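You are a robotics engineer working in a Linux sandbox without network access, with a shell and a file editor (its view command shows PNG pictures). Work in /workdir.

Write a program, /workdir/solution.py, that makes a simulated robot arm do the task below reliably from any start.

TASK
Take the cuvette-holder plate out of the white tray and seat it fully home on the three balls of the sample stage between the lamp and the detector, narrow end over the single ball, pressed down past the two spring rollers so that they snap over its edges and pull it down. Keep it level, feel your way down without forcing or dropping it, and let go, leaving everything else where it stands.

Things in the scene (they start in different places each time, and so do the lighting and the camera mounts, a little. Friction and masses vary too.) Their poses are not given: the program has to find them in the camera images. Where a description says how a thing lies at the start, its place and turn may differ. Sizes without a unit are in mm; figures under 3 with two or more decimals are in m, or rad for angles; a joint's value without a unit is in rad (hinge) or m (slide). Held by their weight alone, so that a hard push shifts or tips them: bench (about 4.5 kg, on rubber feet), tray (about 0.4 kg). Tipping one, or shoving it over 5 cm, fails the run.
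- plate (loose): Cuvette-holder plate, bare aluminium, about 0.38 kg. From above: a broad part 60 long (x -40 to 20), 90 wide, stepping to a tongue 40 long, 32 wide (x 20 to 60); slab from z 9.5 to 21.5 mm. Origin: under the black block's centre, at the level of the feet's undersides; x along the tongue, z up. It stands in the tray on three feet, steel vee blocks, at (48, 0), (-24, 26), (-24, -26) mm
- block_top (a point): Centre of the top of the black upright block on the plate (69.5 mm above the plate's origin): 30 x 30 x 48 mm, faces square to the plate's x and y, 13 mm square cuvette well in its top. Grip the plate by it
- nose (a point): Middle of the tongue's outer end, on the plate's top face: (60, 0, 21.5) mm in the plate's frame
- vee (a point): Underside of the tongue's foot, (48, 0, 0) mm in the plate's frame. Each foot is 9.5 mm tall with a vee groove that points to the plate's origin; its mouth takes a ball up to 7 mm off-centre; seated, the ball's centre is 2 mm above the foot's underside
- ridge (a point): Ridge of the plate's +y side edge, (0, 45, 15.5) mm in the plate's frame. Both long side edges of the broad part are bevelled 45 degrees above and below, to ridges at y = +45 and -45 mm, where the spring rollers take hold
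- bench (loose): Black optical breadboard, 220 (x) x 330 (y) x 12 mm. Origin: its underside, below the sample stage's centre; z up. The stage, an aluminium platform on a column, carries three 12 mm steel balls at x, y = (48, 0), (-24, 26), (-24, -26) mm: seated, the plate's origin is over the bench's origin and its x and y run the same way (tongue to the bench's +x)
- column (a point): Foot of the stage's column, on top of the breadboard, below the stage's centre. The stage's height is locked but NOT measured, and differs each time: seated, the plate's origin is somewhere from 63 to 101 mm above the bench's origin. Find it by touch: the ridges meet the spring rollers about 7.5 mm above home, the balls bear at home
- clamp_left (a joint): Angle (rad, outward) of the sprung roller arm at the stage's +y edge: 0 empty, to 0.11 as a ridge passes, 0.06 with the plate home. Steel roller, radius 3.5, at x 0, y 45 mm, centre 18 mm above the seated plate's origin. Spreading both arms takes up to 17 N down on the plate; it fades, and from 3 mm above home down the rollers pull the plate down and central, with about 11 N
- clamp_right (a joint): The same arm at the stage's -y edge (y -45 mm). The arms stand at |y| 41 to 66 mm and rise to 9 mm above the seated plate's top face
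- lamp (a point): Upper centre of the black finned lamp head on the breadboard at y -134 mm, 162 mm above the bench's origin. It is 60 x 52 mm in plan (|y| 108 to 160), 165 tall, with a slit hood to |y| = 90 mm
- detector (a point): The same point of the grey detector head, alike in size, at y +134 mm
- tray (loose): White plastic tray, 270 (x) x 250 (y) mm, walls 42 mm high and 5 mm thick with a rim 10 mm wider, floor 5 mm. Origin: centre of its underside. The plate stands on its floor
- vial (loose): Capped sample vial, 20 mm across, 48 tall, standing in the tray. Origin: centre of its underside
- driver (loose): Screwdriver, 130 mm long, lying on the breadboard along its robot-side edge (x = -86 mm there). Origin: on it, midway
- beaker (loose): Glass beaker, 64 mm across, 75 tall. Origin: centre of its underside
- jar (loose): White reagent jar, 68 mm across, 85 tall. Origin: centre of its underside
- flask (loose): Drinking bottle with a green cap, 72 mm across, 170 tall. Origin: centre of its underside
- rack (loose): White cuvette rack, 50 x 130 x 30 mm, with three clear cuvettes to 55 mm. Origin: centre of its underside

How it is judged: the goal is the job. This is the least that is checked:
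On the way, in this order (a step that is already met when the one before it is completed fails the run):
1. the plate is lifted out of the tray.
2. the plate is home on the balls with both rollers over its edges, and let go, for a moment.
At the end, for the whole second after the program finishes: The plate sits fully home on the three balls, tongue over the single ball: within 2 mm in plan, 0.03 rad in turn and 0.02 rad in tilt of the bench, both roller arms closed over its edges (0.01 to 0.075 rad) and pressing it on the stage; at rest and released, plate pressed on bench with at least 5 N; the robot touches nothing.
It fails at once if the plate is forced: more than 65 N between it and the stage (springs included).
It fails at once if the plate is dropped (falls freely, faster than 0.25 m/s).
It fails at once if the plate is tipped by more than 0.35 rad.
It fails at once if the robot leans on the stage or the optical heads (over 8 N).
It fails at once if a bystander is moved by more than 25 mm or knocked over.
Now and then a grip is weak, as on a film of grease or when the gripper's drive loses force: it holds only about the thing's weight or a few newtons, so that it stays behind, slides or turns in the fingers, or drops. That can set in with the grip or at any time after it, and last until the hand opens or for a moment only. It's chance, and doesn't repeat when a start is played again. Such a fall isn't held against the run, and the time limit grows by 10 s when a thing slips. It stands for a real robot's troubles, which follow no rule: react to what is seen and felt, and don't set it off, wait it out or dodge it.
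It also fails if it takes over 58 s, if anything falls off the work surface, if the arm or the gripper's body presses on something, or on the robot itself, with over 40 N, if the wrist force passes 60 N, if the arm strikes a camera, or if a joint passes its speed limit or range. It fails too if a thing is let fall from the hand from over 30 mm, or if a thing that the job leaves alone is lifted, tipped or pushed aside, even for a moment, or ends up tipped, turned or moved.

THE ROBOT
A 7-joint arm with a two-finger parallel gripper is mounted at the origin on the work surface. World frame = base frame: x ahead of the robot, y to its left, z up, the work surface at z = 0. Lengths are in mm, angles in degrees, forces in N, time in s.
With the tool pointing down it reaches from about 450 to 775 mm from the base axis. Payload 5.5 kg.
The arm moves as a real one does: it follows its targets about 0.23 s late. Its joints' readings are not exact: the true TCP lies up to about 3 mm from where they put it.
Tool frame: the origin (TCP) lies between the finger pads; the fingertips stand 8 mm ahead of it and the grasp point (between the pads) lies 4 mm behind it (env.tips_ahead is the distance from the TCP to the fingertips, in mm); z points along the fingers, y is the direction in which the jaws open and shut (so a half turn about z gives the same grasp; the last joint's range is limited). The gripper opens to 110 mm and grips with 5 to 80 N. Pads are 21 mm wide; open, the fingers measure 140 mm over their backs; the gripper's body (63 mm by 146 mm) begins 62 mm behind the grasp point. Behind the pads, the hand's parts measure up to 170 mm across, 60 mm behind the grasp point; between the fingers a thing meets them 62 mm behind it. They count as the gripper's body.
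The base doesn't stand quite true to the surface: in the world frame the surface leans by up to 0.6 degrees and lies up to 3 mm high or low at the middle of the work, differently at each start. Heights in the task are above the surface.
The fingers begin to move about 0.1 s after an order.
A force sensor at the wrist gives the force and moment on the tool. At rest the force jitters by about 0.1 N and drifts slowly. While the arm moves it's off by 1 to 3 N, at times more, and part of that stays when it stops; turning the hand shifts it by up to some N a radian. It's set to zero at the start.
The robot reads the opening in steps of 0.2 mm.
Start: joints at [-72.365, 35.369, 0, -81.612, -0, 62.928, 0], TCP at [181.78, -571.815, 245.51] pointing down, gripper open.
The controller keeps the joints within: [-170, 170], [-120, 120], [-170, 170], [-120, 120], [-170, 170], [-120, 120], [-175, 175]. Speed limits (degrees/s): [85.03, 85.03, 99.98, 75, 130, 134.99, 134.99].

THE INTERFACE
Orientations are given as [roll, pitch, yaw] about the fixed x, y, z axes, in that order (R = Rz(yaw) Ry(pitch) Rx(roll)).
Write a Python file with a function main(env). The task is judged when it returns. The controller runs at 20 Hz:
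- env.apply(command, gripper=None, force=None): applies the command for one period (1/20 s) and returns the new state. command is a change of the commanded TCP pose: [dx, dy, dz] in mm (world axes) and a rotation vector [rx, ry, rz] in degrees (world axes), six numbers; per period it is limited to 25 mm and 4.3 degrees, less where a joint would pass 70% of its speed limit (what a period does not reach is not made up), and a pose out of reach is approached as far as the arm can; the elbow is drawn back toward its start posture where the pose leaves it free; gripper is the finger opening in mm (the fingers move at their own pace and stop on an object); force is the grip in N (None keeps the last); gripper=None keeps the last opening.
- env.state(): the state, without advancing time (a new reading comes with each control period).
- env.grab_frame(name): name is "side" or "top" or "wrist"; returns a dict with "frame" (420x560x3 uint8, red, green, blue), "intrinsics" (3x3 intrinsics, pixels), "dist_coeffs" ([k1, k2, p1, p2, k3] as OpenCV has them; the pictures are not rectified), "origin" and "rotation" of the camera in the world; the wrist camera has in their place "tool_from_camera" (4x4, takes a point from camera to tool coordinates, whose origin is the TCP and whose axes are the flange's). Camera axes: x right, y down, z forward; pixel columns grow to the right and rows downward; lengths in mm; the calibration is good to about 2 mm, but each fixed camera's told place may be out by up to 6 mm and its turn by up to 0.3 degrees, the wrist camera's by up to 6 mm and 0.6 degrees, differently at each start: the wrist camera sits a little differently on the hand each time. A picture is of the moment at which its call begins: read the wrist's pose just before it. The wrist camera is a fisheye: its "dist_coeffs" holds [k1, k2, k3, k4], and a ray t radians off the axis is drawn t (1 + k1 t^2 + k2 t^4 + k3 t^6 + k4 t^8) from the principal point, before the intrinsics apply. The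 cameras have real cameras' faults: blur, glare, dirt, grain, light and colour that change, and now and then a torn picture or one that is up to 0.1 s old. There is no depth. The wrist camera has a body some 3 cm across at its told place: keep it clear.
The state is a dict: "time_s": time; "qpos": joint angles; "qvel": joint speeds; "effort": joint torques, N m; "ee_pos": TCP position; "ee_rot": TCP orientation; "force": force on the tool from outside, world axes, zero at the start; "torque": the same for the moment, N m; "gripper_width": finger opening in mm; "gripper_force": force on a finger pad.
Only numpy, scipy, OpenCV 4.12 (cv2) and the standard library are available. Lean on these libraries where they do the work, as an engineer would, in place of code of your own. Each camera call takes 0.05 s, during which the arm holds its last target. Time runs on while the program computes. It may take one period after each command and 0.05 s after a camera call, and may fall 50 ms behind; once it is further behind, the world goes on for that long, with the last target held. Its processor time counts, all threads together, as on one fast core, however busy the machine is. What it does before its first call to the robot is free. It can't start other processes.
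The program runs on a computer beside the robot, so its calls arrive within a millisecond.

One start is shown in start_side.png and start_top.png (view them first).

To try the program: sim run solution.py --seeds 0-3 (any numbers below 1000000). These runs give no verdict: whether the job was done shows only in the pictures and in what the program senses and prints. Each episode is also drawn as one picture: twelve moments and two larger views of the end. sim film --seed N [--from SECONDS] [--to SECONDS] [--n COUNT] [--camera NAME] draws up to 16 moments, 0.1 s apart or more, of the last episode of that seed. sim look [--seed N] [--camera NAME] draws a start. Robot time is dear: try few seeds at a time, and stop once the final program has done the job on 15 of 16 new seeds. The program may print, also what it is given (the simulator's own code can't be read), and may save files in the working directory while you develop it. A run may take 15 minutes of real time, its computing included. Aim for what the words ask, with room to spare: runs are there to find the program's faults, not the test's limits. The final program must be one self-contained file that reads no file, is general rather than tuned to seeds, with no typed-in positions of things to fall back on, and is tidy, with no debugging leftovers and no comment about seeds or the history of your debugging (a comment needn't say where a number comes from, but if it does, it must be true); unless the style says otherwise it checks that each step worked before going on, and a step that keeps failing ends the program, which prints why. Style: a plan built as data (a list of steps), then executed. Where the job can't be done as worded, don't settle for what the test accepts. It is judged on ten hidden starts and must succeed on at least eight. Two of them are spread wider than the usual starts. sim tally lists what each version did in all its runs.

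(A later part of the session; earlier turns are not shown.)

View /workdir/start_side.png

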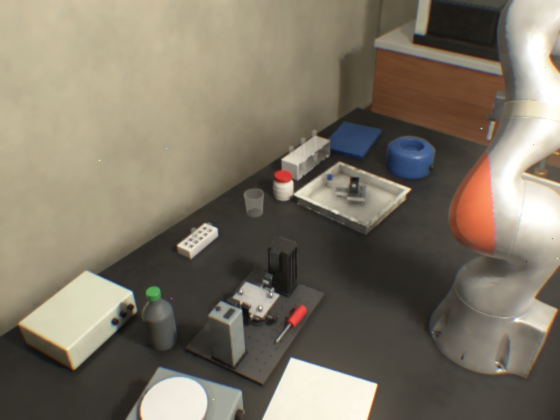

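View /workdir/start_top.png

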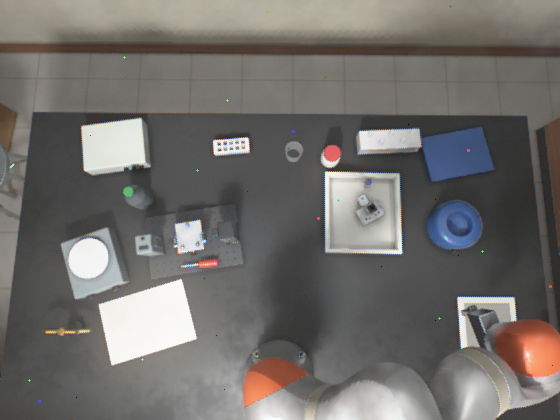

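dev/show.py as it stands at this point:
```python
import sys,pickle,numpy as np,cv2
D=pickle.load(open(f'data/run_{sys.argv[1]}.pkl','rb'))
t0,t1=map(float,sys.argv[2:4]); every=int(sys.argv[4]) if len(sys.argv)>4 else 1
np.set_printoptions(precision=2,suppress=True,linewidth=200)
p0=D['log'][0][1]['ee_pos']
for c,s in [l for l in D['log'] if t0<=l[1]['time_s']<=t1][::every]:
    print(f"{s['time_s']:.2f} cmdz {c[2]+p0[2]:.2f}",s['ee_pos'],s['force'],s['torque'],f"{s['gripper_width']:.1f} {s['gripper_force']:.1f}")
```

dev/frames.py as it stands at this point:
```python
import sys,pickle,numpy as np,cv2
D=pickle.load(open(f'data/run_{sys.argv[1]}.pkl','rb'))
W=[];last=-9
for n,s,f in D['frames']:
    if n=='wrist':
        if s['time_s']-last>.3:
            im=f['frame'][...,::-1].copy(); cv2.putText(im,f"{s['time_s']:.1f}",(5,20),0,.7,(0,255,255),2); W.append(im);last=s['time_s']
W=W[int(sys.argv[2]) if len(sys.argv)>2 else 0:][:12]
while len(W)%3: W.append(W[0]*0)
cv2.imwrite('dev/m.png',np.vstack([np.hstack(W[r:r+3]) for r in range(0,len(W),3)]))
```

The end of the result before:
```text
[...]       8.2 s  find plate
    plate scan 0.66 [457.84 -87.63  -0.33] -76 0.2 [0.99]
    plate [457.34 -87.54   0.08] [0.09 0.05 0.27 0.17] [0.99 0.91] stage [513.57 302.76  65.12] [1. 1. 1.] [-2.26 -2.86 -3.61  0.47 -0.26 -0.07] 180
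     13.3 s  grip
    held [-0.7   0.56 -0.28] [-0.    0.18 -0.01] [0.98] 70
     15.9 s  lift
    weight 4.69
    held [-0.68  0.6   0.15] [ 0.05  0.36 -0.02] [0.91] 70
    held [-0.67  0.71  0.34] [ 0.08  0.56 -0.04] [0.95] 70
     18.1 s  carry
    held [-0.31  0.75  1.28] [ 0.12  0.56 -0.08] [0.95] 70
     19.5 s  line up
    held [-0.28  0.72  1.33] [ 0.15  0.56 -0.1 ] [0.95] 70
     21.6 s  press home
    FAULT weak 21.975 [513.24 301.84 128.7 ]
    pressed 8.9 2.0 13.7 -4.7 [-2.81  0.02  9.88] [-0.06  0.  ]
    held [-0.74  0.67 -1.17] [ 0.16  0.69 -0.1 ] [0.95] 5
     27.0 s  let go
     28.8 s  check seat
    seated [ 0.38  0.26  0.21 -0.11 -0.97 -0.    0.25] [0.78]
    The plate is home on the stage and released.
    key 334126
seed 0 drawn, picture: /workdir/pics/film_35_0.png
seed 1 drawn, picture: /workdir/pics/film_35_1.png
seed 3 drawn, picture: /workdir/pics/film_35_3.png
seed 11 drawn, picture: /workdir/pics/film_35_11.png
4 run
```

```bash
cd /workdir; python3 dev/show.py 342260 17.5 19; python3 dev/show.py 334126 21.5 27.2 3; python3 dev/show.py 350989 18.6 24.4 3; python3 dev/frames.py 345177 7; sim film --seed 1 --from 19.2 --to 20.4 --n 12
```

View /workdir/dev/m.png

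```text
17.51 cmdz 232.31 [ 467.37 -208.2   234.82] [-0.93 -0.92 -4.81] [-0.08  0.04  0.  ] 29.8 70.0
17.56 cmdz 229.00 [ 466.07 -209.81  234.52] [-1.08 -0.58 -3.82] [-0.07  0.02 -0.  ] 29.8 70.0
17.61 cmdz 224.02 [ 465.23 -210.93  233.79] [-0.82 -0.13 -3.37] [-0.05  0.01 -0.01] 29.8 70.0
17.66 cmdz 217.55 [ 464.67 -211.7   232.35] [-0.24 -0.71 -3.27] [-0.03  0.    0.  ] 29.8 70.0
17.71 cmdz 209.99 [ 464.3  -212.24  229.96] [ 0.39  0.23 -2.56] [-0.02 -0.    0.  ] 29.8 70.0
17.76 cmdz 201.86 [ 464.09 -212.64  226.43] [ 0.3  -0.17 -2.76] [-0.02 -0.01 -0.  ] 29.8 70.0
17.81 cmdz 193.58 [ 463.92 -212.86  221.76] [-0.52  0.42 -2.6 ] [-0.02 -0.02 -0.  ] 29.8 70.0
17.86 cmdz 185.29 [ 463.88 -213.05  216.13] [-1.11  0.9  -3.35] [-0.01 -0.02 -0.  ] 29.8 70.0
17.91 cmdz 177.16 [ 463.86 -213.2   209.72] [-1.22  0.16 -4.24] [-0.02 -0.02  0.  ] 29.8 70.0
17.96 cmdz 169.60 [ 463.85 -213.34  202.72] [-0.78 -0.16 -3.83] [-0.02 -0.02 -0.  ] 29.8 70.0
18.01 cmdz 163.13 [ 463.82 -213.42  195.36] [-0.09 -0.72 -4.16] [-0.01 -0.02 -0.  ] 29.8 70.0
18.06 cmdz 158.15 [ 463.83 -213.54  188.  ] [-0.4   0.01 -0.38] [-0.01 -0.01 -0.  ] 31.1 0.0
18.11 cmdz 154.84 [ 463.83 -213.59  180.88] [-0.87 -0.53 -1.26] [-0.01 -0.   -0.  ] 31.8 0.0
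18.16 cmdz 153.02 [ 463.76 -213.62  174.27] [ 0.22 -1.3  -0.8 ] [-0.01 -0.    0.  ] 31.8 0.0
18.21 cmdz 152.29 [ 463.71 -213.66  168.61] [ 0.51 -0.56 -0.79] [-0.01  0.    0.  ] 32.0 0.0
18.26 cmdz 152.13 [ 463.65 -213.68  163.98] [ 0.41  0.53 -1.52] [-0.01 -0.01 -0.  ] 22.8 0.0
18.31 cmdz 152.13 [ 464.39 -214.92  161.32] [-16.19 -37.21 105.77] [-8.26  3.43 -0.07] 9.2 52.5
21.52 cmdz 128.88 [513.21 301.87 128.7 ] [ 0.22  0.3  -4.14] [ 0.01  0.03 -0.  ] 29.8 70.0
21.82 cmdz 128.88 [513.19 301.86 128.68] [ 0.18  0.3  -4.19] [ 0.01  0.03 -0.  ] 29.8 70.0
21.98 cmdz 128.88 [513.24 301.84 128.7 ] [ 0.17  0.2  -4.09] [0.01 0.04 0.  ] 29.8 70.0
22.12 cmdz 127.68 [513.25 301.86 128.58] [ 0.08  0.18 -4.04] [0.01 0.03 0.  ] 30.0 5.0
22.27 cmdz 126.48 [513.23 301.87 127.85] [ 0.25  0.13 -4.23] [ 0.02  0.03 -0.  ] 30.0 5.0
22.43 cmdz 125.28 [513.21 301.86 126.79] [ 0.55  0.18 -4.44] [ 0.01  0.04 -0.01] 30.0 5.0
22.57 cmdz 124.08 [513.19 301.89 125.64] [ 0.51 -0.04 -4.22] [0.02 0.03 0.  ] 30.0 5.0
22.73 cmdz 122.88 [513.27 301.88 124.5 ] [ 0.31  0.08 -4.54] [0.01 0.03 0.  ] 30.0 5.0
22.88 cmdz 121.68 [513.23 301.86 123.28] [ 0.43  0.02 -4.28] [0.01 0.04 0.  ] 30.0 5.0
23.02 cmdz 120.48 [513.19 301.86 122.07] [ 0.02  0.18 -4.26] [ 0.01  0.03 -0.  ] 30.0 5.0
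23.18 cmdz 119.28 [513.21 301.86 120.87] [ 0.29  0.13 -4.37] [0.01 0.03 0.  ] 30.0 5.0
23.32 cmdz 118.08 [513.25 301.87 119.7 ] [ 0.43 -0.01 -4.34] [ 0.01  0.03 -0.  ] 30.0 5.0
23.48 cmdz 116.88 [513.23 301.86 118.47] [ 0.37  0.22 -4.36] [ 0.01  0.04 -0.  ] 30.0 5.0
23.62 cmdz 116.08 [513.2  301.87 117.29] [ 0.07  0.25 -4.21] [ 0.01  0.04 -0.01] 30.0 5.0
23.77 cmdz 115.48 [513.21 301.84 116.34] [ 0.21  0.22 -4.56] [0.01 0.03 0.  ] 30.0 5.0
23.93 cmdz 114.88 [513.19 301.85 115.62] [ 0.13  0.16 -4.32] [ 0.01  0.03 -0.  ] 30.0 5.0
24.07 cmdz 114.28 [513.18 301.88 114.99] [ 0.39  0.17 -4.42] [0.01 0.03 0.  ] 30.0 5.0
24.23 cmdz 113.68 [513.2  301.87 114.39] [ 0.26  0.12 -4.27] [ 0.01  0.02 -0.  ] 30.0 5.0
24.38 cmdz 113.08 [513.23 301.97 113.84] [ 0.31  1.58 -3.24] [ 0.23  0.03 -0.  ] 30.0 5.0
24.52 cmdz 112.48 [513.3  302.01 113.39] [-1.06  0.88  4.34] [ 0.14  0.31 -0.02] 30.0 5.0
24.68 cmdz 111.88 [513.46 302.08 113.03] [-1.03  0.27  9.15] [ 0.04  0.23 -0.02] 30.0 5.0
24.82 cmdz 111.28 [513.52 302.09 112.47] [-0.63  0.15  9.29] [ 0.03  0.16 -0.02] 30.0 5.0
24.98 cmdz 110.68 [513.57 302.06 111.9 ] [-0.43  0.13  9.25] [ 0.01  0.09 -0.02] 30.0 5.0
25.12 cmdz 110.08 [513.55 302.09 111.24] [ 0.16 -0.06  7.46] [ 0.    0.03 -0.01] 30.0 5.0
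25.27 cmdz 109.48 [513.51 302.03 110.55] [ 1.01 -0.39  3.03] [-0.02 -0.15 -0.01] 30.0 5.0
25.43 cmdz 109.03 [513.46 301.93 109.8 ] [ 1.57 -0.48 -0.9 ] [-0.04 -0.28 -0.01] 30.0 5.0
25.57 cmdz 108.65 [513.38 301.9  109.2 ] [ 2.06 -0.26 -3.25] [-0.04 -0.37 -0.  ] 30.0 5.0
25.73 cmdz 108.28 [513.38 301.86 108.74] [ 1.73 -0.06 -3.43] [-0.02 -0.28 -0.  ] 30.0 5.0
25.88 cmdz 107.90 [513.35 301.82 108.29] [ 2.05 -0.2  -5.27] [-0.03 -0.35 -0.  ] 30.0 5.0
26.02 cmdz 107.53 [513.31 301.84 107.88] [ 2.4  -0.26 -7.15] [-0.02 -0.4  -0.01] 30.0 5.0
26.18 cmdz 107.15 [513.2  301.81 107.39] [ 1.03  0.12 -8.83] [ 0.06 -0.09  0.01] 30.0 5.0
26.32 cmdz 106.83 [513.18 301.94 107.15] [-0.98  0.73 -2.  ] [ 0.15  0.23 -0.03] 30.0 5.0
26.48 cmdz 106.72 [513.18 302.   106.96] [-2.13  0.51  2.49] [ 0.1   0.45 -0.01] 30.0 5.0
26.62 cmdz 106.68 [513.24 302.04 106.87] [-2.77  0.28  4.94] [ 0.07  0.55 -0.01] 30.0 5.0
26.77 cmdz 106.69 [513.23 302.05 106.84] [-2.79  0.26  5.9 ] [ 0.05  0.58 -0.02] 30.0 5.0
26.93 cmdz 106.72 [513.26 302.05 106.84] [-2.6   0.31  5.9 ] [ 0.05  0.55 -0.01] 30.0 5.0
18.64 cmdz 60.77 [ 519.98 -240.59   60.23] [-0.38 -2.43 -4.43] [-0.09  0.04 -0.02] 29.8 70.0
18.84 cmdz 62.21 [ 519.96 -240.57   60.57] [-0.36 -2.38 -4.76] [-0.08  0.03 -0.02] 29.8 70.0
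18.99 cmdz 78.54 [ 519.92 -240.62   62.42] [-0.12 -2.95 -1.36] [-0.09  0.02 -0.02] 31.1 0.0
19.14 cmdz 114.37 [ 519.99 -240.66   74.38] [-0.71 -3.01 -1.65] [-0.08  0.03 -0.02] 32.0 0.0
19.29 cmdz 154.57 [ 520.28 -240.75  101.18] [-0.96 -2.67 -5.88] [-0.07  0.04 -0.02] 29.1 70.0
19.44 cmdz 194.52 [ 520.65 -241.03  136.94] [-0.63 -1.88 -5.49] [-0.08  0.03 -0.02] 29.1 70.0
19.59 cmdz 225.25 [ 520.85 -241.15  175.19] [-0.07 -1.85 -4.64] [-0.07  0.04 -0.02] 29.1 70.0
19.74 cmdz 234.72 [ 520.81 -241.08  207.7 ] [-0.97 -2.55 -2.53] [-0.08  0.03 -0.02] 29.1 70.0
19.94 cmdz 233.97 [ 520.32 -240.79  228.59] [-0.51 -2.73 -3.58] [-0.06  0.03 -0.02] 29.1 70.0
20.09 cmdz 222.44 [ 520.18 -240.72  231.76] [-0.03 -2.43 -3.37] [-0.07  0.02 -0.02] 29.1 70.0
20.24 cmdz 197.16 [ 520.14 -240.76  224.7 ] [-0.77 -2.68 -3.03] [-0.08  0.03 -0.02] 29.1 70.0
20.39 cmdz 168.79 [ 520.23 -240.88  205.96] [-0.13 -2.01 -3.32] [-0.08  0.02 -0.03] 29.1 70.0
20.54 cmdz 140.42 [ 520.32 -241.01  180.84] [-0.29 -2.34 -3.72] [-0.09  0.03 -0.02] 29.1 70.0
20.69 cmdz 112.24 [ 520.3  -241.24  153.43] [ 0.75 -2.31 -5.29] [-0.1   0.03 -0.02] 29.1 70.0
20.84 cmdz 90.56 [ 520.21 -241.39  125.76] [-0.32 -2.37 -4.73] [-0.12  0.02 -0.02] 29.1 70.0
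20.99 cmdz 83.87 [ 519.92 -241.4   102.65] [-0.49 -3.2  -5.74] [-0.13  0.02 -0.02] 29.1 70.0
21.14 cmdz 83.69 [ 519.72 -241.31   90.04] [-0.25 -1.93 -5.35] [-0.12  0.02 -0.02] 29.1 70.0
21.29 cmdz 83.69 [ 519.64 -241.37   85.48] [-0.2  -2.04 -4.93] [-0.12  0.03 -0.02] 29.1 70.0
21.44 cmdz 83.69 [ 519.65 -241.34   84.1 ] [-0.35 -2.28 -4.36] [-0.12  0.03 -0.03] 29.1 70.0
21.59 cmdz 83.69 [ 519.63 -241.39   83.69] [-0.22 -2.31 -4.61] [-0.11  0.02 -0.02] 29.1 70.0
21.74 cmdz 83.19 [ 519.66 -241.36   83.58] [-0.26 -2.32 -4.43] [-0.12  0.03 -0.02] 29.1 70.0
21.89 cmdz 82.44 [ 519.67 -241.39   83.25] [-0.25 -2.37 -4.54] [-0.12  0.02 -0.02] 29.1 70.0
22.04 cmdz 81.69 [ 519.63 -241.37   82.58] [-0.28 -2.29 -4.34] [-0.12  0.02 -0.02] 29.1 70.0
22.19 cmdz 80.94 [ 519.67 -241.35   81.89] [-0.17 -2.21 -4.59] [-0.12  0.02 -0.02] 29.1 70.0
22.34 cmdz 80.19 [ 519.65 -241.4    81.15] [-0.13 -2.19 -4.54] [-0.12  0.02 -0.02] 29.1 70.0
22.49 cmdz 79.44 [ 519.65 -241.36   80.41] [-0.33 -2.28 -4.5 ] [-0.12  0.02 -0.02] 29.1 70.0
22.64 cmdz 78.69 [ 519.64 -241.41   79.65] [-0.41 -2.43 -4.46] [-0.13  0.03 -0.02] 29.1 70.0
22.79 cmdz 77.94 [ 519.68 -241.37   78.93] [-0.14 -2.37 -4.66] [-0.12  0.02 -0.02] 29.1 70.0
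22.94 cmdz 77.19 [ 519.63 -241.39   78.14] [-0.31 -2.13 -4.33] [-0.13  0.02 -0.02] 29.1 70.0
23.09 cmdz 76.44 [ 519.64 -241.37   77.38] [-0.26 -2.48 -4.45] [-0.12  0.02 -0.02] 29.1 70.0
23.24 cmdz 75.94 [ 519.75 -241.37   76.78] [-1.22 -1.44  2.91] [-0.02  0.14 -0.02] 29.1 70.0
23.39 cmdz 75.94 [ 519.78 -241.42   76.25] [-0.33 -2.36 -0.04] [-0.11  0.03 -0.02] 51.7 0.0
23.54 cmdz 75.94 [ 519.79 -241.43   76.05] [-0.25 -2.3   0.17] [-0.11  0.02 -0.02] 59.6 0.0
23.69 cmdz 75.94 [ 519.78 -241.4    75.97] [-0.34 -2.53  0.02] [-0.11  0.02 -0.03] 60.0 0.0
23.84 cmdz 79.86 [ 519.75 -241.44   76.09] [-0.07 -2.47 -0.15] [-0.11  0.02 -0.02] 60.0 0.0
23.99 cmdz 101.00 [ 519.66 -241.42   79.59] [-0.4  -2.51 -1.43] [-0.11  0.02 -0.02] 60.0 0.0
24.14 cmdz 127.22 [ 519.78 -241.46   94.27] [-0.24 -2.16 -0.55] [-0.1   0.03 -0.02] 60.0 0.0
24.29 cmdz 135.71 [ 520.04 -241.64  115.32] [ 0.23 -2.66  0.75] [-0.11  0.02 -0.03] 60.0 0.0
picture: /workdir/pics/part_1_1.png
```

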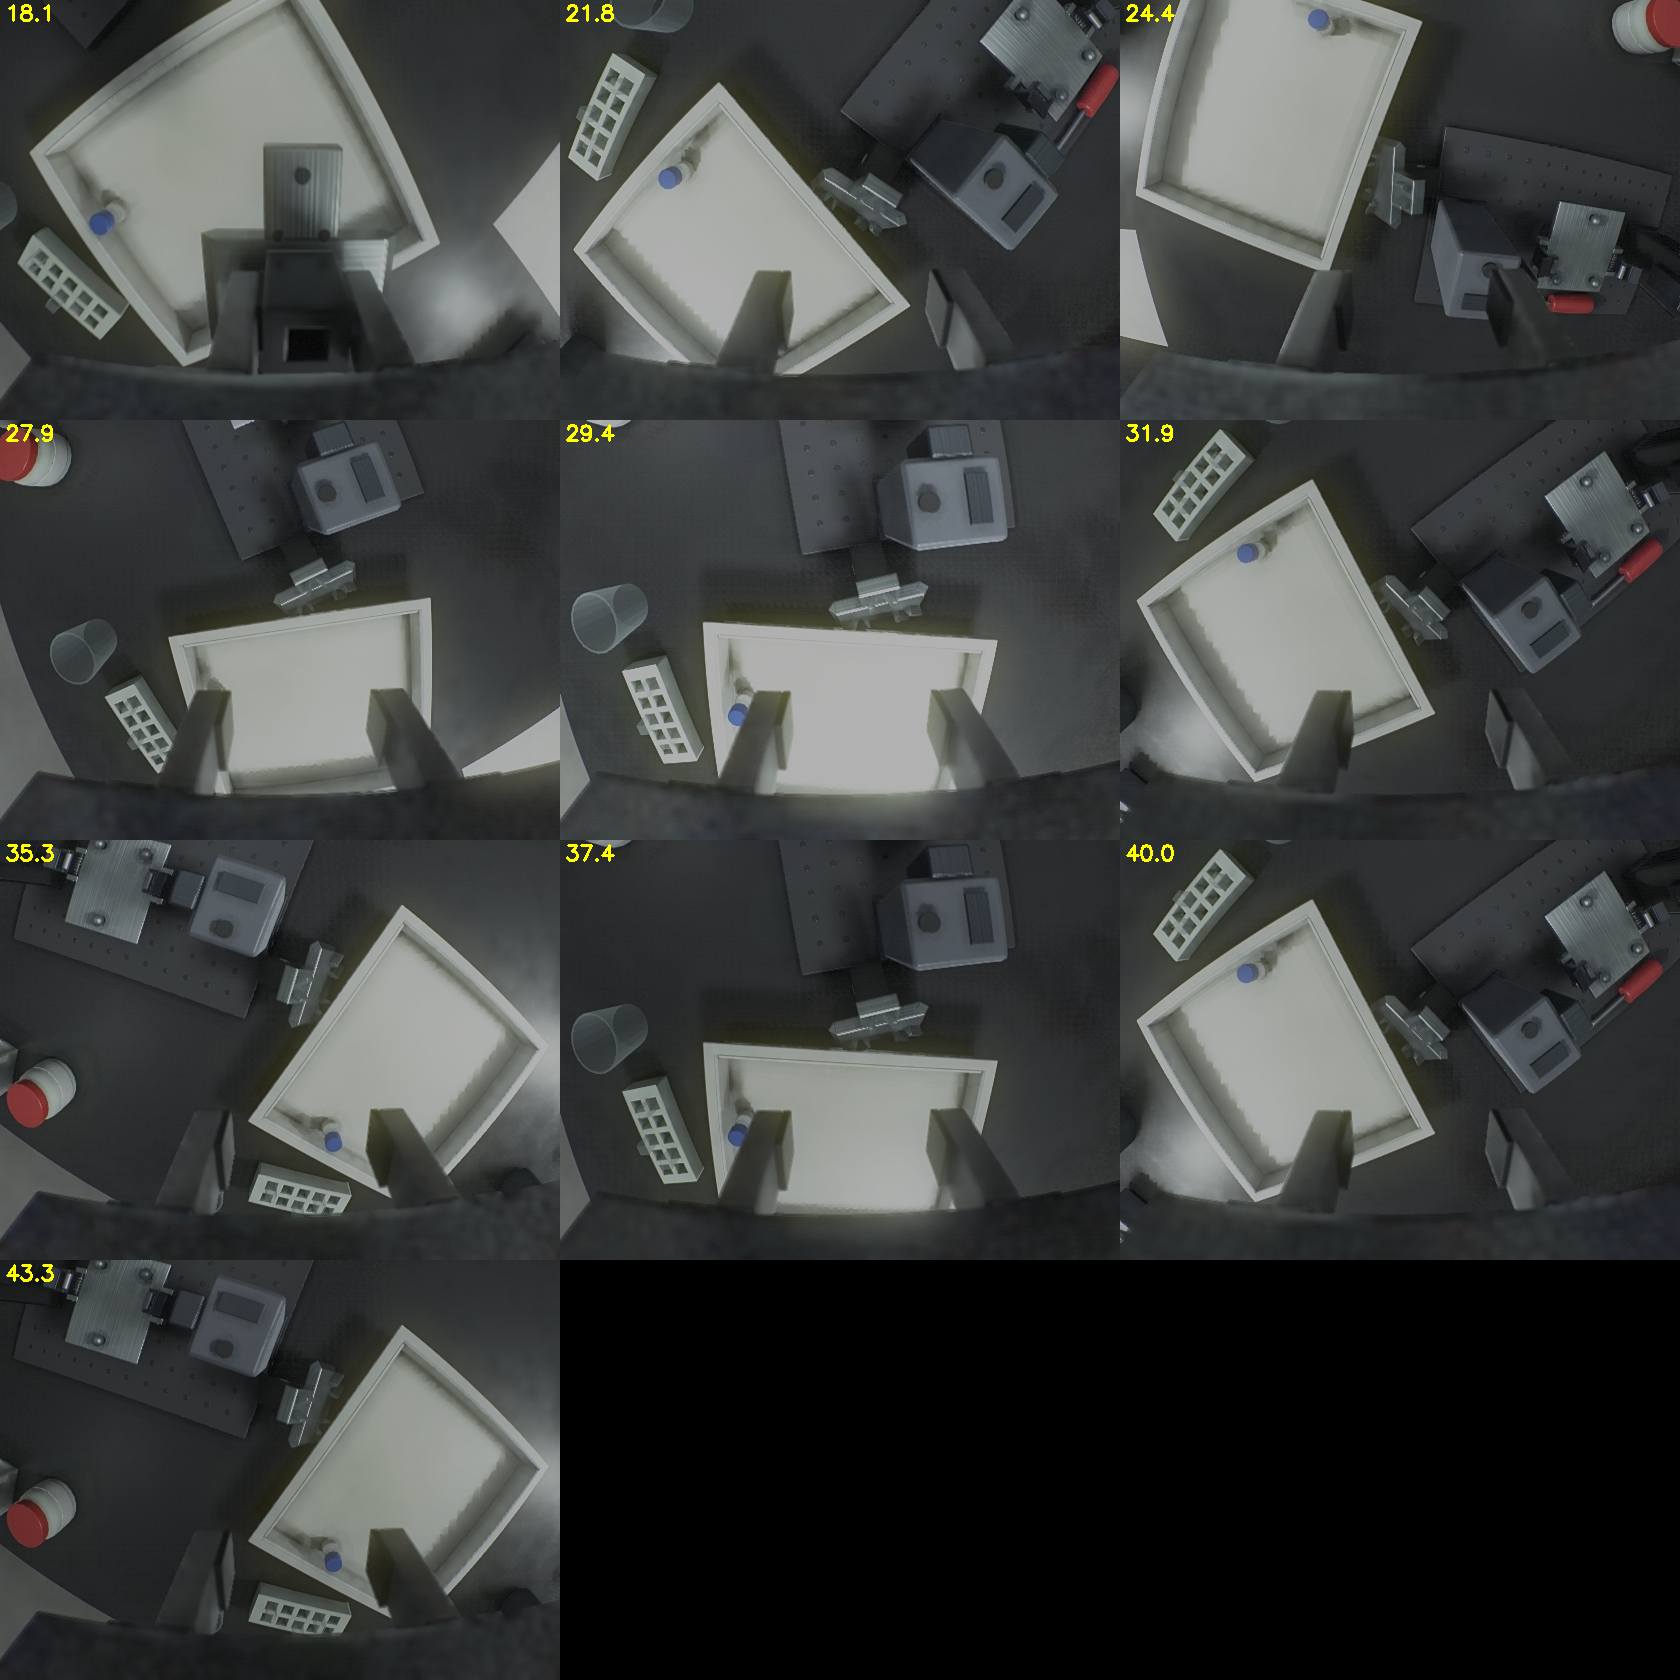

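```bash
cd /workdir; python3 dev/show.py 354036 14.3 20 2 | cut -c1-130; echo; python3 dev/show.py 340858 15 18.8 2 | cut -c1-130
```

```text
14.32 cmdz 45.50 [601.88  92.88  45.51] [-1.03  0.17 -0.16] [0.   0.   0.02] 60.0 0.0
14.42 cmdz 45.50 [601.87  92.9   45.48] [-0.99  0.17 -0.19] [0.   0.01 0.01] 60.0 0.0
14.52 cmdz 45.50 [601.88  92.87  45.49] [-1.03  0.07 -0.2 ] [0.01 0.01 0.01] 60.0 0.0
14.62 cmdz 45.50 [601.87  92.89  45.47] [-0.99  0.05 -0.22] [0.01 0.01 0.02] 60.0 0.0
14.72 cmdz 45.50 [601.87  92.92  45.47] [-1.05  0.01 -0.15] [ 0.01 -0.    0.02] 60.0 0.0
14.82 cmdz 45.50 [601.91  92.88  45.5 ] [-1.01  0.13 -0.04] [0.01 0.01 0.02] 60.0 0.0
14.92 cmdz 45.50 [601.88  92.87  45.47] [-1.04  0.13 -0.12] [0.01 0.   0.02] 34.0 0.0
15.02 cmdz 45.50 [601.85  92.89  45.46] [-0.92  0.17  0.01] [0.01 0.05 0.02] 29.8 69.9
15.12 cmdz 45.50 [601.9   92.88  45.49] [-0.97  0.08 -0.07] [0.01 0.05 0.01] 29.8 69.9
15.37 cmdz 45.90 [601.86  92.87  45.49] [-1.15  0.37  0.66] [ 0.01  0.15 -0.01] 30.0 10.7
15.47 cmdz 48.22 [601.81  92.9   45.62] [-1.18  0.02 -1.38] [0.01 0.1  0.01] 30.0 10.7
15.57 cmdz 53.00 [601.8   92.86  46.56] [-1.01  0.27 -1.49] [ 0.01  0.04 -0.  ] 30.0 10.7
15.67 cmdz 57.77 [601.81  92.89  49.07] [-1.01  0.47 -1.29] [0.01 0.02 0.01] 30.0 10.7
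15.77 cmdz 60.10 [601.83  92.84  52.73] [-1.59 -0.04 -0.52] [-0.    0.08  0.01] 30.0 10.7
15.87 cmdz 60.50 [601.84  92.87  56.13] [-1.34 -0.08 -0.88] [-0.01  0.13  0.01] 30.0 10.7
15.97 cmdz 60.50 [601.85  92.89  58.36] [-1.38  0.12 -0.94] [-0.01  0.1   0.01] 30.0 10.7
16.07 cmdz 60.50 [601.84  92.89  59.49] [-1.17  0.15 -0.93] [-0.    0.05  0.01] 30.0 10.7
16.17 cmdz 60.50 [601.86  92.89  60.01] [-1.05  0.29 -1.14] [0.   0.04 0.02] 30.0 10.7
16.42 cmdz 60.50 [601.84  92.88  60.37] [-0.99  0.29 -1.11] [0.   0.01 0.02] 30.0 10.7
16.52 cmdz 60.50 [601.83  92.91  60.41] [-0.96  0.21 -1.03] [0.01 0.01 0.02] 30.0 10.7
16.62 cmdz 60.50 [601.86  92.88  60.45] [-0.83  0.73 -0.8 ] [ 0.05 -0.01  0.02] 30.0 10.7
16.72 cmdz 60.50 [601.86  92.74  60.45] [-0.93  1.16 -0.09] [0.09 0.05 0.01] 30.0 10.7
16.82 cmdz 60.50 [601.85  92.31  60.43] [-1.13  0.75  0.09] [0.07 0.1  0.01] 30.0 10.7
16.92 cmdz 60.50 [601.88  91.83  60.43] [-1.25  0.27 -0.31] [0.03 0.12 0.01] 30.0 10.7
17.02 cmdz 60.50 [601.88  91.51  60.42] [-1.19  0.45 -0.05] [0.01 0.12 0.01] 30.0 10.7
17.12 cmdz 60.50 [601.92  91.42  60.49] [-1.11  0.69 -0.1 ] [0.   0.12 0.01] 30.0 10.7
17.22 cmdz 60.50 [601.88  91.36  60.44] [-1.27  0.5  -0.12] [-0.01  0.13  0.01] 30.0 10.7
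17.32 cmdz 60.50 [601.88  91.33  60.44] [-1.28 -0.06 -0.35] [-0.09  0.13  0.01] 30.0 10.7
17.42 cmdz 60.00 [601.85  91.35  60.42] [-1.13  0.32  0.23] [-0.    0.14  0.01] 30.0 10.7
17.52 cmdz 59.50 [601.94  91.38  60.33] [-1.17  0.13  0.79] [-0.06  0.14  0.02] 30.0 10.7
17.62 cmdz 59.00 [601.95  91.34  59.98] [-1.21  0.11  0.86] [-0.08  0.14  0.02] 30.0 10.7
17.72 cmdz 58.50 [601.94  91.27  59.54] [-1.3   0.05  0.93] [-0.08  0.15  0.01] 30.0 10.7
17.82 cmdz 58.00 [601.91  91.32  59.07] [-1.38  0.11  0.92] [-0.09  0.16  0.02] 30.0 10.7
17.92 cmdz 57.50 [601.93  91.33  58.6 ] [-1.58  0.04  0.98] [-0.09  0.17  0.02] 30.0 10.7
18.02 cmdz 57.00 [601.92  91.29  58.11] [-1.32  0.18  0.98] [-0.09  0.18  0.02] 30.0 10.7
18.12 cmdz 56.50 [601.89  91.32  57.58] [-1.65 -0.1   0.92] [-0.09  0.19  0.02] 30.0 10.7
18.22 cmdz 56.00 [601.93  91.32  57.11] [-1.53  0.24  1.05] [-0.09  0.2   0.02] 30.0 10.7
18.32 cmdz 55.50 [601.9   91.3   56.59] [-1.71  0.22  1.08] [-0.1   0.21  0.01] 30.0 10.7
18.42 cmdz 55.00 [601.89  91.33  56.1 ] [-1.47 -0.17  1.01] [-0.1   0.22  0.02] 30.0 10.7
18.52 cmdz 54.50 [601.86  91.34  55.59] [-1.6   0.05  0.88] [-0.1   0.22  0.02] 30.0 10.7
18.62 cmdz 54.00 [601.9   91.29  55.11] [-1.55  0.13  0.9 ] [-0.1   0.22  0.02] 30.0 10.7
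18.72 cmdz 53.50 [601.89  91.27  54.58] [-1.54  0.1   0.87] [-0.1   0.22  0.02] 30.0 10.7
18.82 cmdz 53.00 [601.86  91.32  54.09] [-1.7   0.13  1.02] [-0.1   0.23  0.02] 30.0 10.7
18.92 cmdz 52.50 [601.88  91.33  53.59] [-1.55  0.4   0.91] [-0.1   0.22  0.02] 30.0 10.7
19.02 cmdz 52.00 [601.9   91.28  53.09] [-1.73  0.11  0.94] [-0.1   0.22  0.02] 30.0 10.7
19.12 cmdz 51.50 [601.9   91.33  52.6 ] [-1.7  -0.02  0.88] [-0.1   0.22  0.02] 30.0 10.7
19.22 cmdz 51.00 [601.86  91.32  52.05] [-1.55 -0.06  0.95] [-0.1   0.23  0.02] 30.0 10.7
19.32 cmdz 51.00 [601.91  91.31  51.64] [-1.42  0.05  1.02] [-0.1   0.22  0.01] 30.0 10.7
19.42 cmdz 51.00 [601.95  91.33  51.3 ] [-0.82  0.28 -0.08] [-0.06 -0.01  0.02] 52.2 0.0
19.52 cmdz 51.00 [601.96  91.29  51.1 ] [-0.84  0.08 -0.06] [-0.07 -0.01  0.02] 59.1 0.0
19.62 cmdz 51.00 [601.93  91.33  51.03] [-0.97  0.06  0.03] [-0.06 -0.01  0.01] 59.8 0.0
19.72 cmdz 51.00 [601.94  91.3   51.  ] [-0.94  0.16 -0.07] [-0.06 -0.01  0.02] 60.0 0.0
19.82 cmdz 52.29 [601.93  91.34  51.  ] [-0.88  0.21 -0.07] [-0.07 -0.01  0.02] 60.0 0.0
19.92 cmdz 59.71 [601.92  91.3   51.53] [-1.12 -0.14 -0.62] [-0.06 -0.01  0.02] 60.0 0.0

15.01 cmdz 34.51 [ 603.   -147.36   34.52] [ 0.05 -0.06 -0.  ] [ 0.  0. -0.] 60.0 0.0
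15.11 cmdz 34.51 [ 603.03 -147.36   34.53] [-0.04  0.01  0.02] [-0.01  0.    0.  ] 60.0 0.0
15.21 cmdz 34.51 [ 603.01 -147.35   34.49] [ 0.1  -0.02  0.07] [0. 0. 0.] 60.0 0.0
15.31 cmdz 34.51 [ 603.02 -147.37   34.51] [ 0.08 -0.05  0.06] [-0.  0.  0.] 60.0 0.0
15.41 cmdz 34.51 [ 602.98 -147.34   34.47] [ 0.03 -0.08  0.11] [-0.    0.01 -0.  ] 50.8 0.0
15.51 cmdz 34.51 [ 603.01 -147.34   34.5 ] [-0.42  0.15  0.31] [ 0.02 -0.07  0.  ] 29.8 70.0
15.61 cmdz 34.51 [ 603.02 -147.37   34.51] [-0.39  0.12  0.41] [ 0.03 -0.04  0.  ] 29.8 70.0
15.86 cmdz 34.58 [ 602.98 -147.4    34.5 ] [-0.61  0.08  0.61] [ 0.04 -0.   -0.01] 29.8 33.5
15.96 cmdz 35.73 [ 602.99 -147.33   34.51] [ 0.22  0.02 -1.02] [ 0.   -0.11 -0.02] 29.8 33.5
16.06 cmdz 39.41 [ 602.93 -147.35   34.92] [ 0.21  0.1  -3.22] [ 0.   -0.09  0.  ] 29.8 33.5
16.16 cmdz 44.60 [ 602.88 -147.3    36.59] [-0.1  -0.03 -3.82] [ 0.01 -0.1   0.  ] 29.8 33.5
16.26 cmdz 48.28 [ 602.89 -147.3    39.77] [ 0.09 -0.15 -3.59] [ 0.   -0.05 -0.  ] 29.8 33.5
16.36 cmdz 49.44 [ 602.93 -147.35   43.53] [ 0.04 -0.24 -2.77] [-0.    0.03 -0.  ] 29.8 33.5
16.46 cmdz 49.51 [ 602.94 -147.32   46.36] [-0.34 -0.26 -3.16] [-0.01  0.02 -0.01] 29.8 33.5
16.56 cmdz 49.51 [ 602.94 -147.35   47.98] [-0.03 -0.43 -3.02] [-0. -0. -0.] 29.8 33.5
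16.66 cmdz 49.51 [ 602.9  -147.33   48.74] [ 0.11 -0.08 -3.22] [-0.   -0.03 -0.  ] 29.8 33.5
16.76 cmdz 49.51 [ 602.94 -147.31   49.12] [-0.1  -0.29 -3.19] [-0.   -0.05 -0.  ] 29.8 33.5
17.04 cmdz 49.51 [ 602.92 -147.35   49.35] [ 0.18 -0.25 -3.36] [ 0.   -0.06 -0.01] 29.8 33.5
17.14 cmdz 49.51 [ 602.97 -147.34   49.42] [ 0.31 -0.16 -3.2 ] [ 0.01 -0.1  -0.01] 29.8 33.5
17.24 cmdz 49.51 [ 602.82 -147.3    49.4 ] [ 0.39 -0.23 -2.37] [ 0.01 -0.15 -0.  ] 29.8 33.5
17.34 cmdz 49.51 [ 602.65 -147.28   49.41] [ 0.46 -0.12 -1.4 ] [ 0.   -0.15 -0.  ] 29.8 33.5
17.44 cmdz 49.51 [ 602.44 -147.16   49.46] [ 0.46 -0.44 -1.38] [-0.01 -0.1  -0.  ] 29.8 33.5
17.54 cmdz 49.51 [ 602.23 -147.11   49.47] [ 0.77 -0.31 -0.86] [-0.   -0.06 -0.01] 29.8 33.5
17.64 cmdz 49.51 [ 602.16 -147.09   49.52] [ 0.62 -0.44 -0.73] [ 0.01 -0.05  0.  ] 29.8 33.5
17.74 cmdz 49.51 [ 602.1  -147.08   49.51] [ 0.8 -0.5 -0.7] [ 0.02 -0.04 -0.  ] 29.8 33.5
17.84 cmdz 49.01 [ 602.07 -147.06   49.49] [ 0.65 -0.27  0.19] [ 0.    0.   -0.01] 29.8 33.5
17.94 cmdz 48.76 [ 602.09 -147.07   49.4 ] [-0.34 -0.23  3.03] [ 0.    0.18 -0.01] 29.8 33.5
18.04 cmdz 48.76 [ 602.06 -147.04   49.08] [-0.18 -0.37 -0.13] [ 0.04  0.02 -0.01] 39.0 0.0
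18.14 cmdz 48.76 [ 602.01 -147.05   48.88] [ 0.05 -0.1  -0.05] [0.03 0.02 0.  ] 57.3 0.0
18.24 cmdz 48.76 [ 602.02 -147.08   48.81] [ 0.19 -0.02 -0.01] [ 0.04  0.01 -0.01] 59.6 0.0
18.34 cmdz 48.76 [ 602.02 -147.06   48.78] [ 0.18 -0.12 -0.11] [0.03 0.02 0.  ] 60.0 0.0
18.44 cmdz 48.99 [ 602.02 -147.02   48.74] [ 0.11 -0.15  0.11] [ 0.03  0.02 -0.01] 60.0 0.0
18.54 cmdz 52.67 [ 602.03 -147.03   48.9 ] [ 0.05 -0.04 -0.34] [ 0.03  0.01 -0.  ] 60.0 0.0
18.64 cmdz 64.67 [ 601.97 -147.03   50.33] [ 0.17  0.13 -0.84] [ 0.04  0.01 -0.  ] 60.0 0.0
18.74 cmdz 83.70 [ 601.93 -147.04   55.85] [ 0.58  0.73 -1.64] [ 0.03  0.02 -0.  ] 60.0 0.0
```

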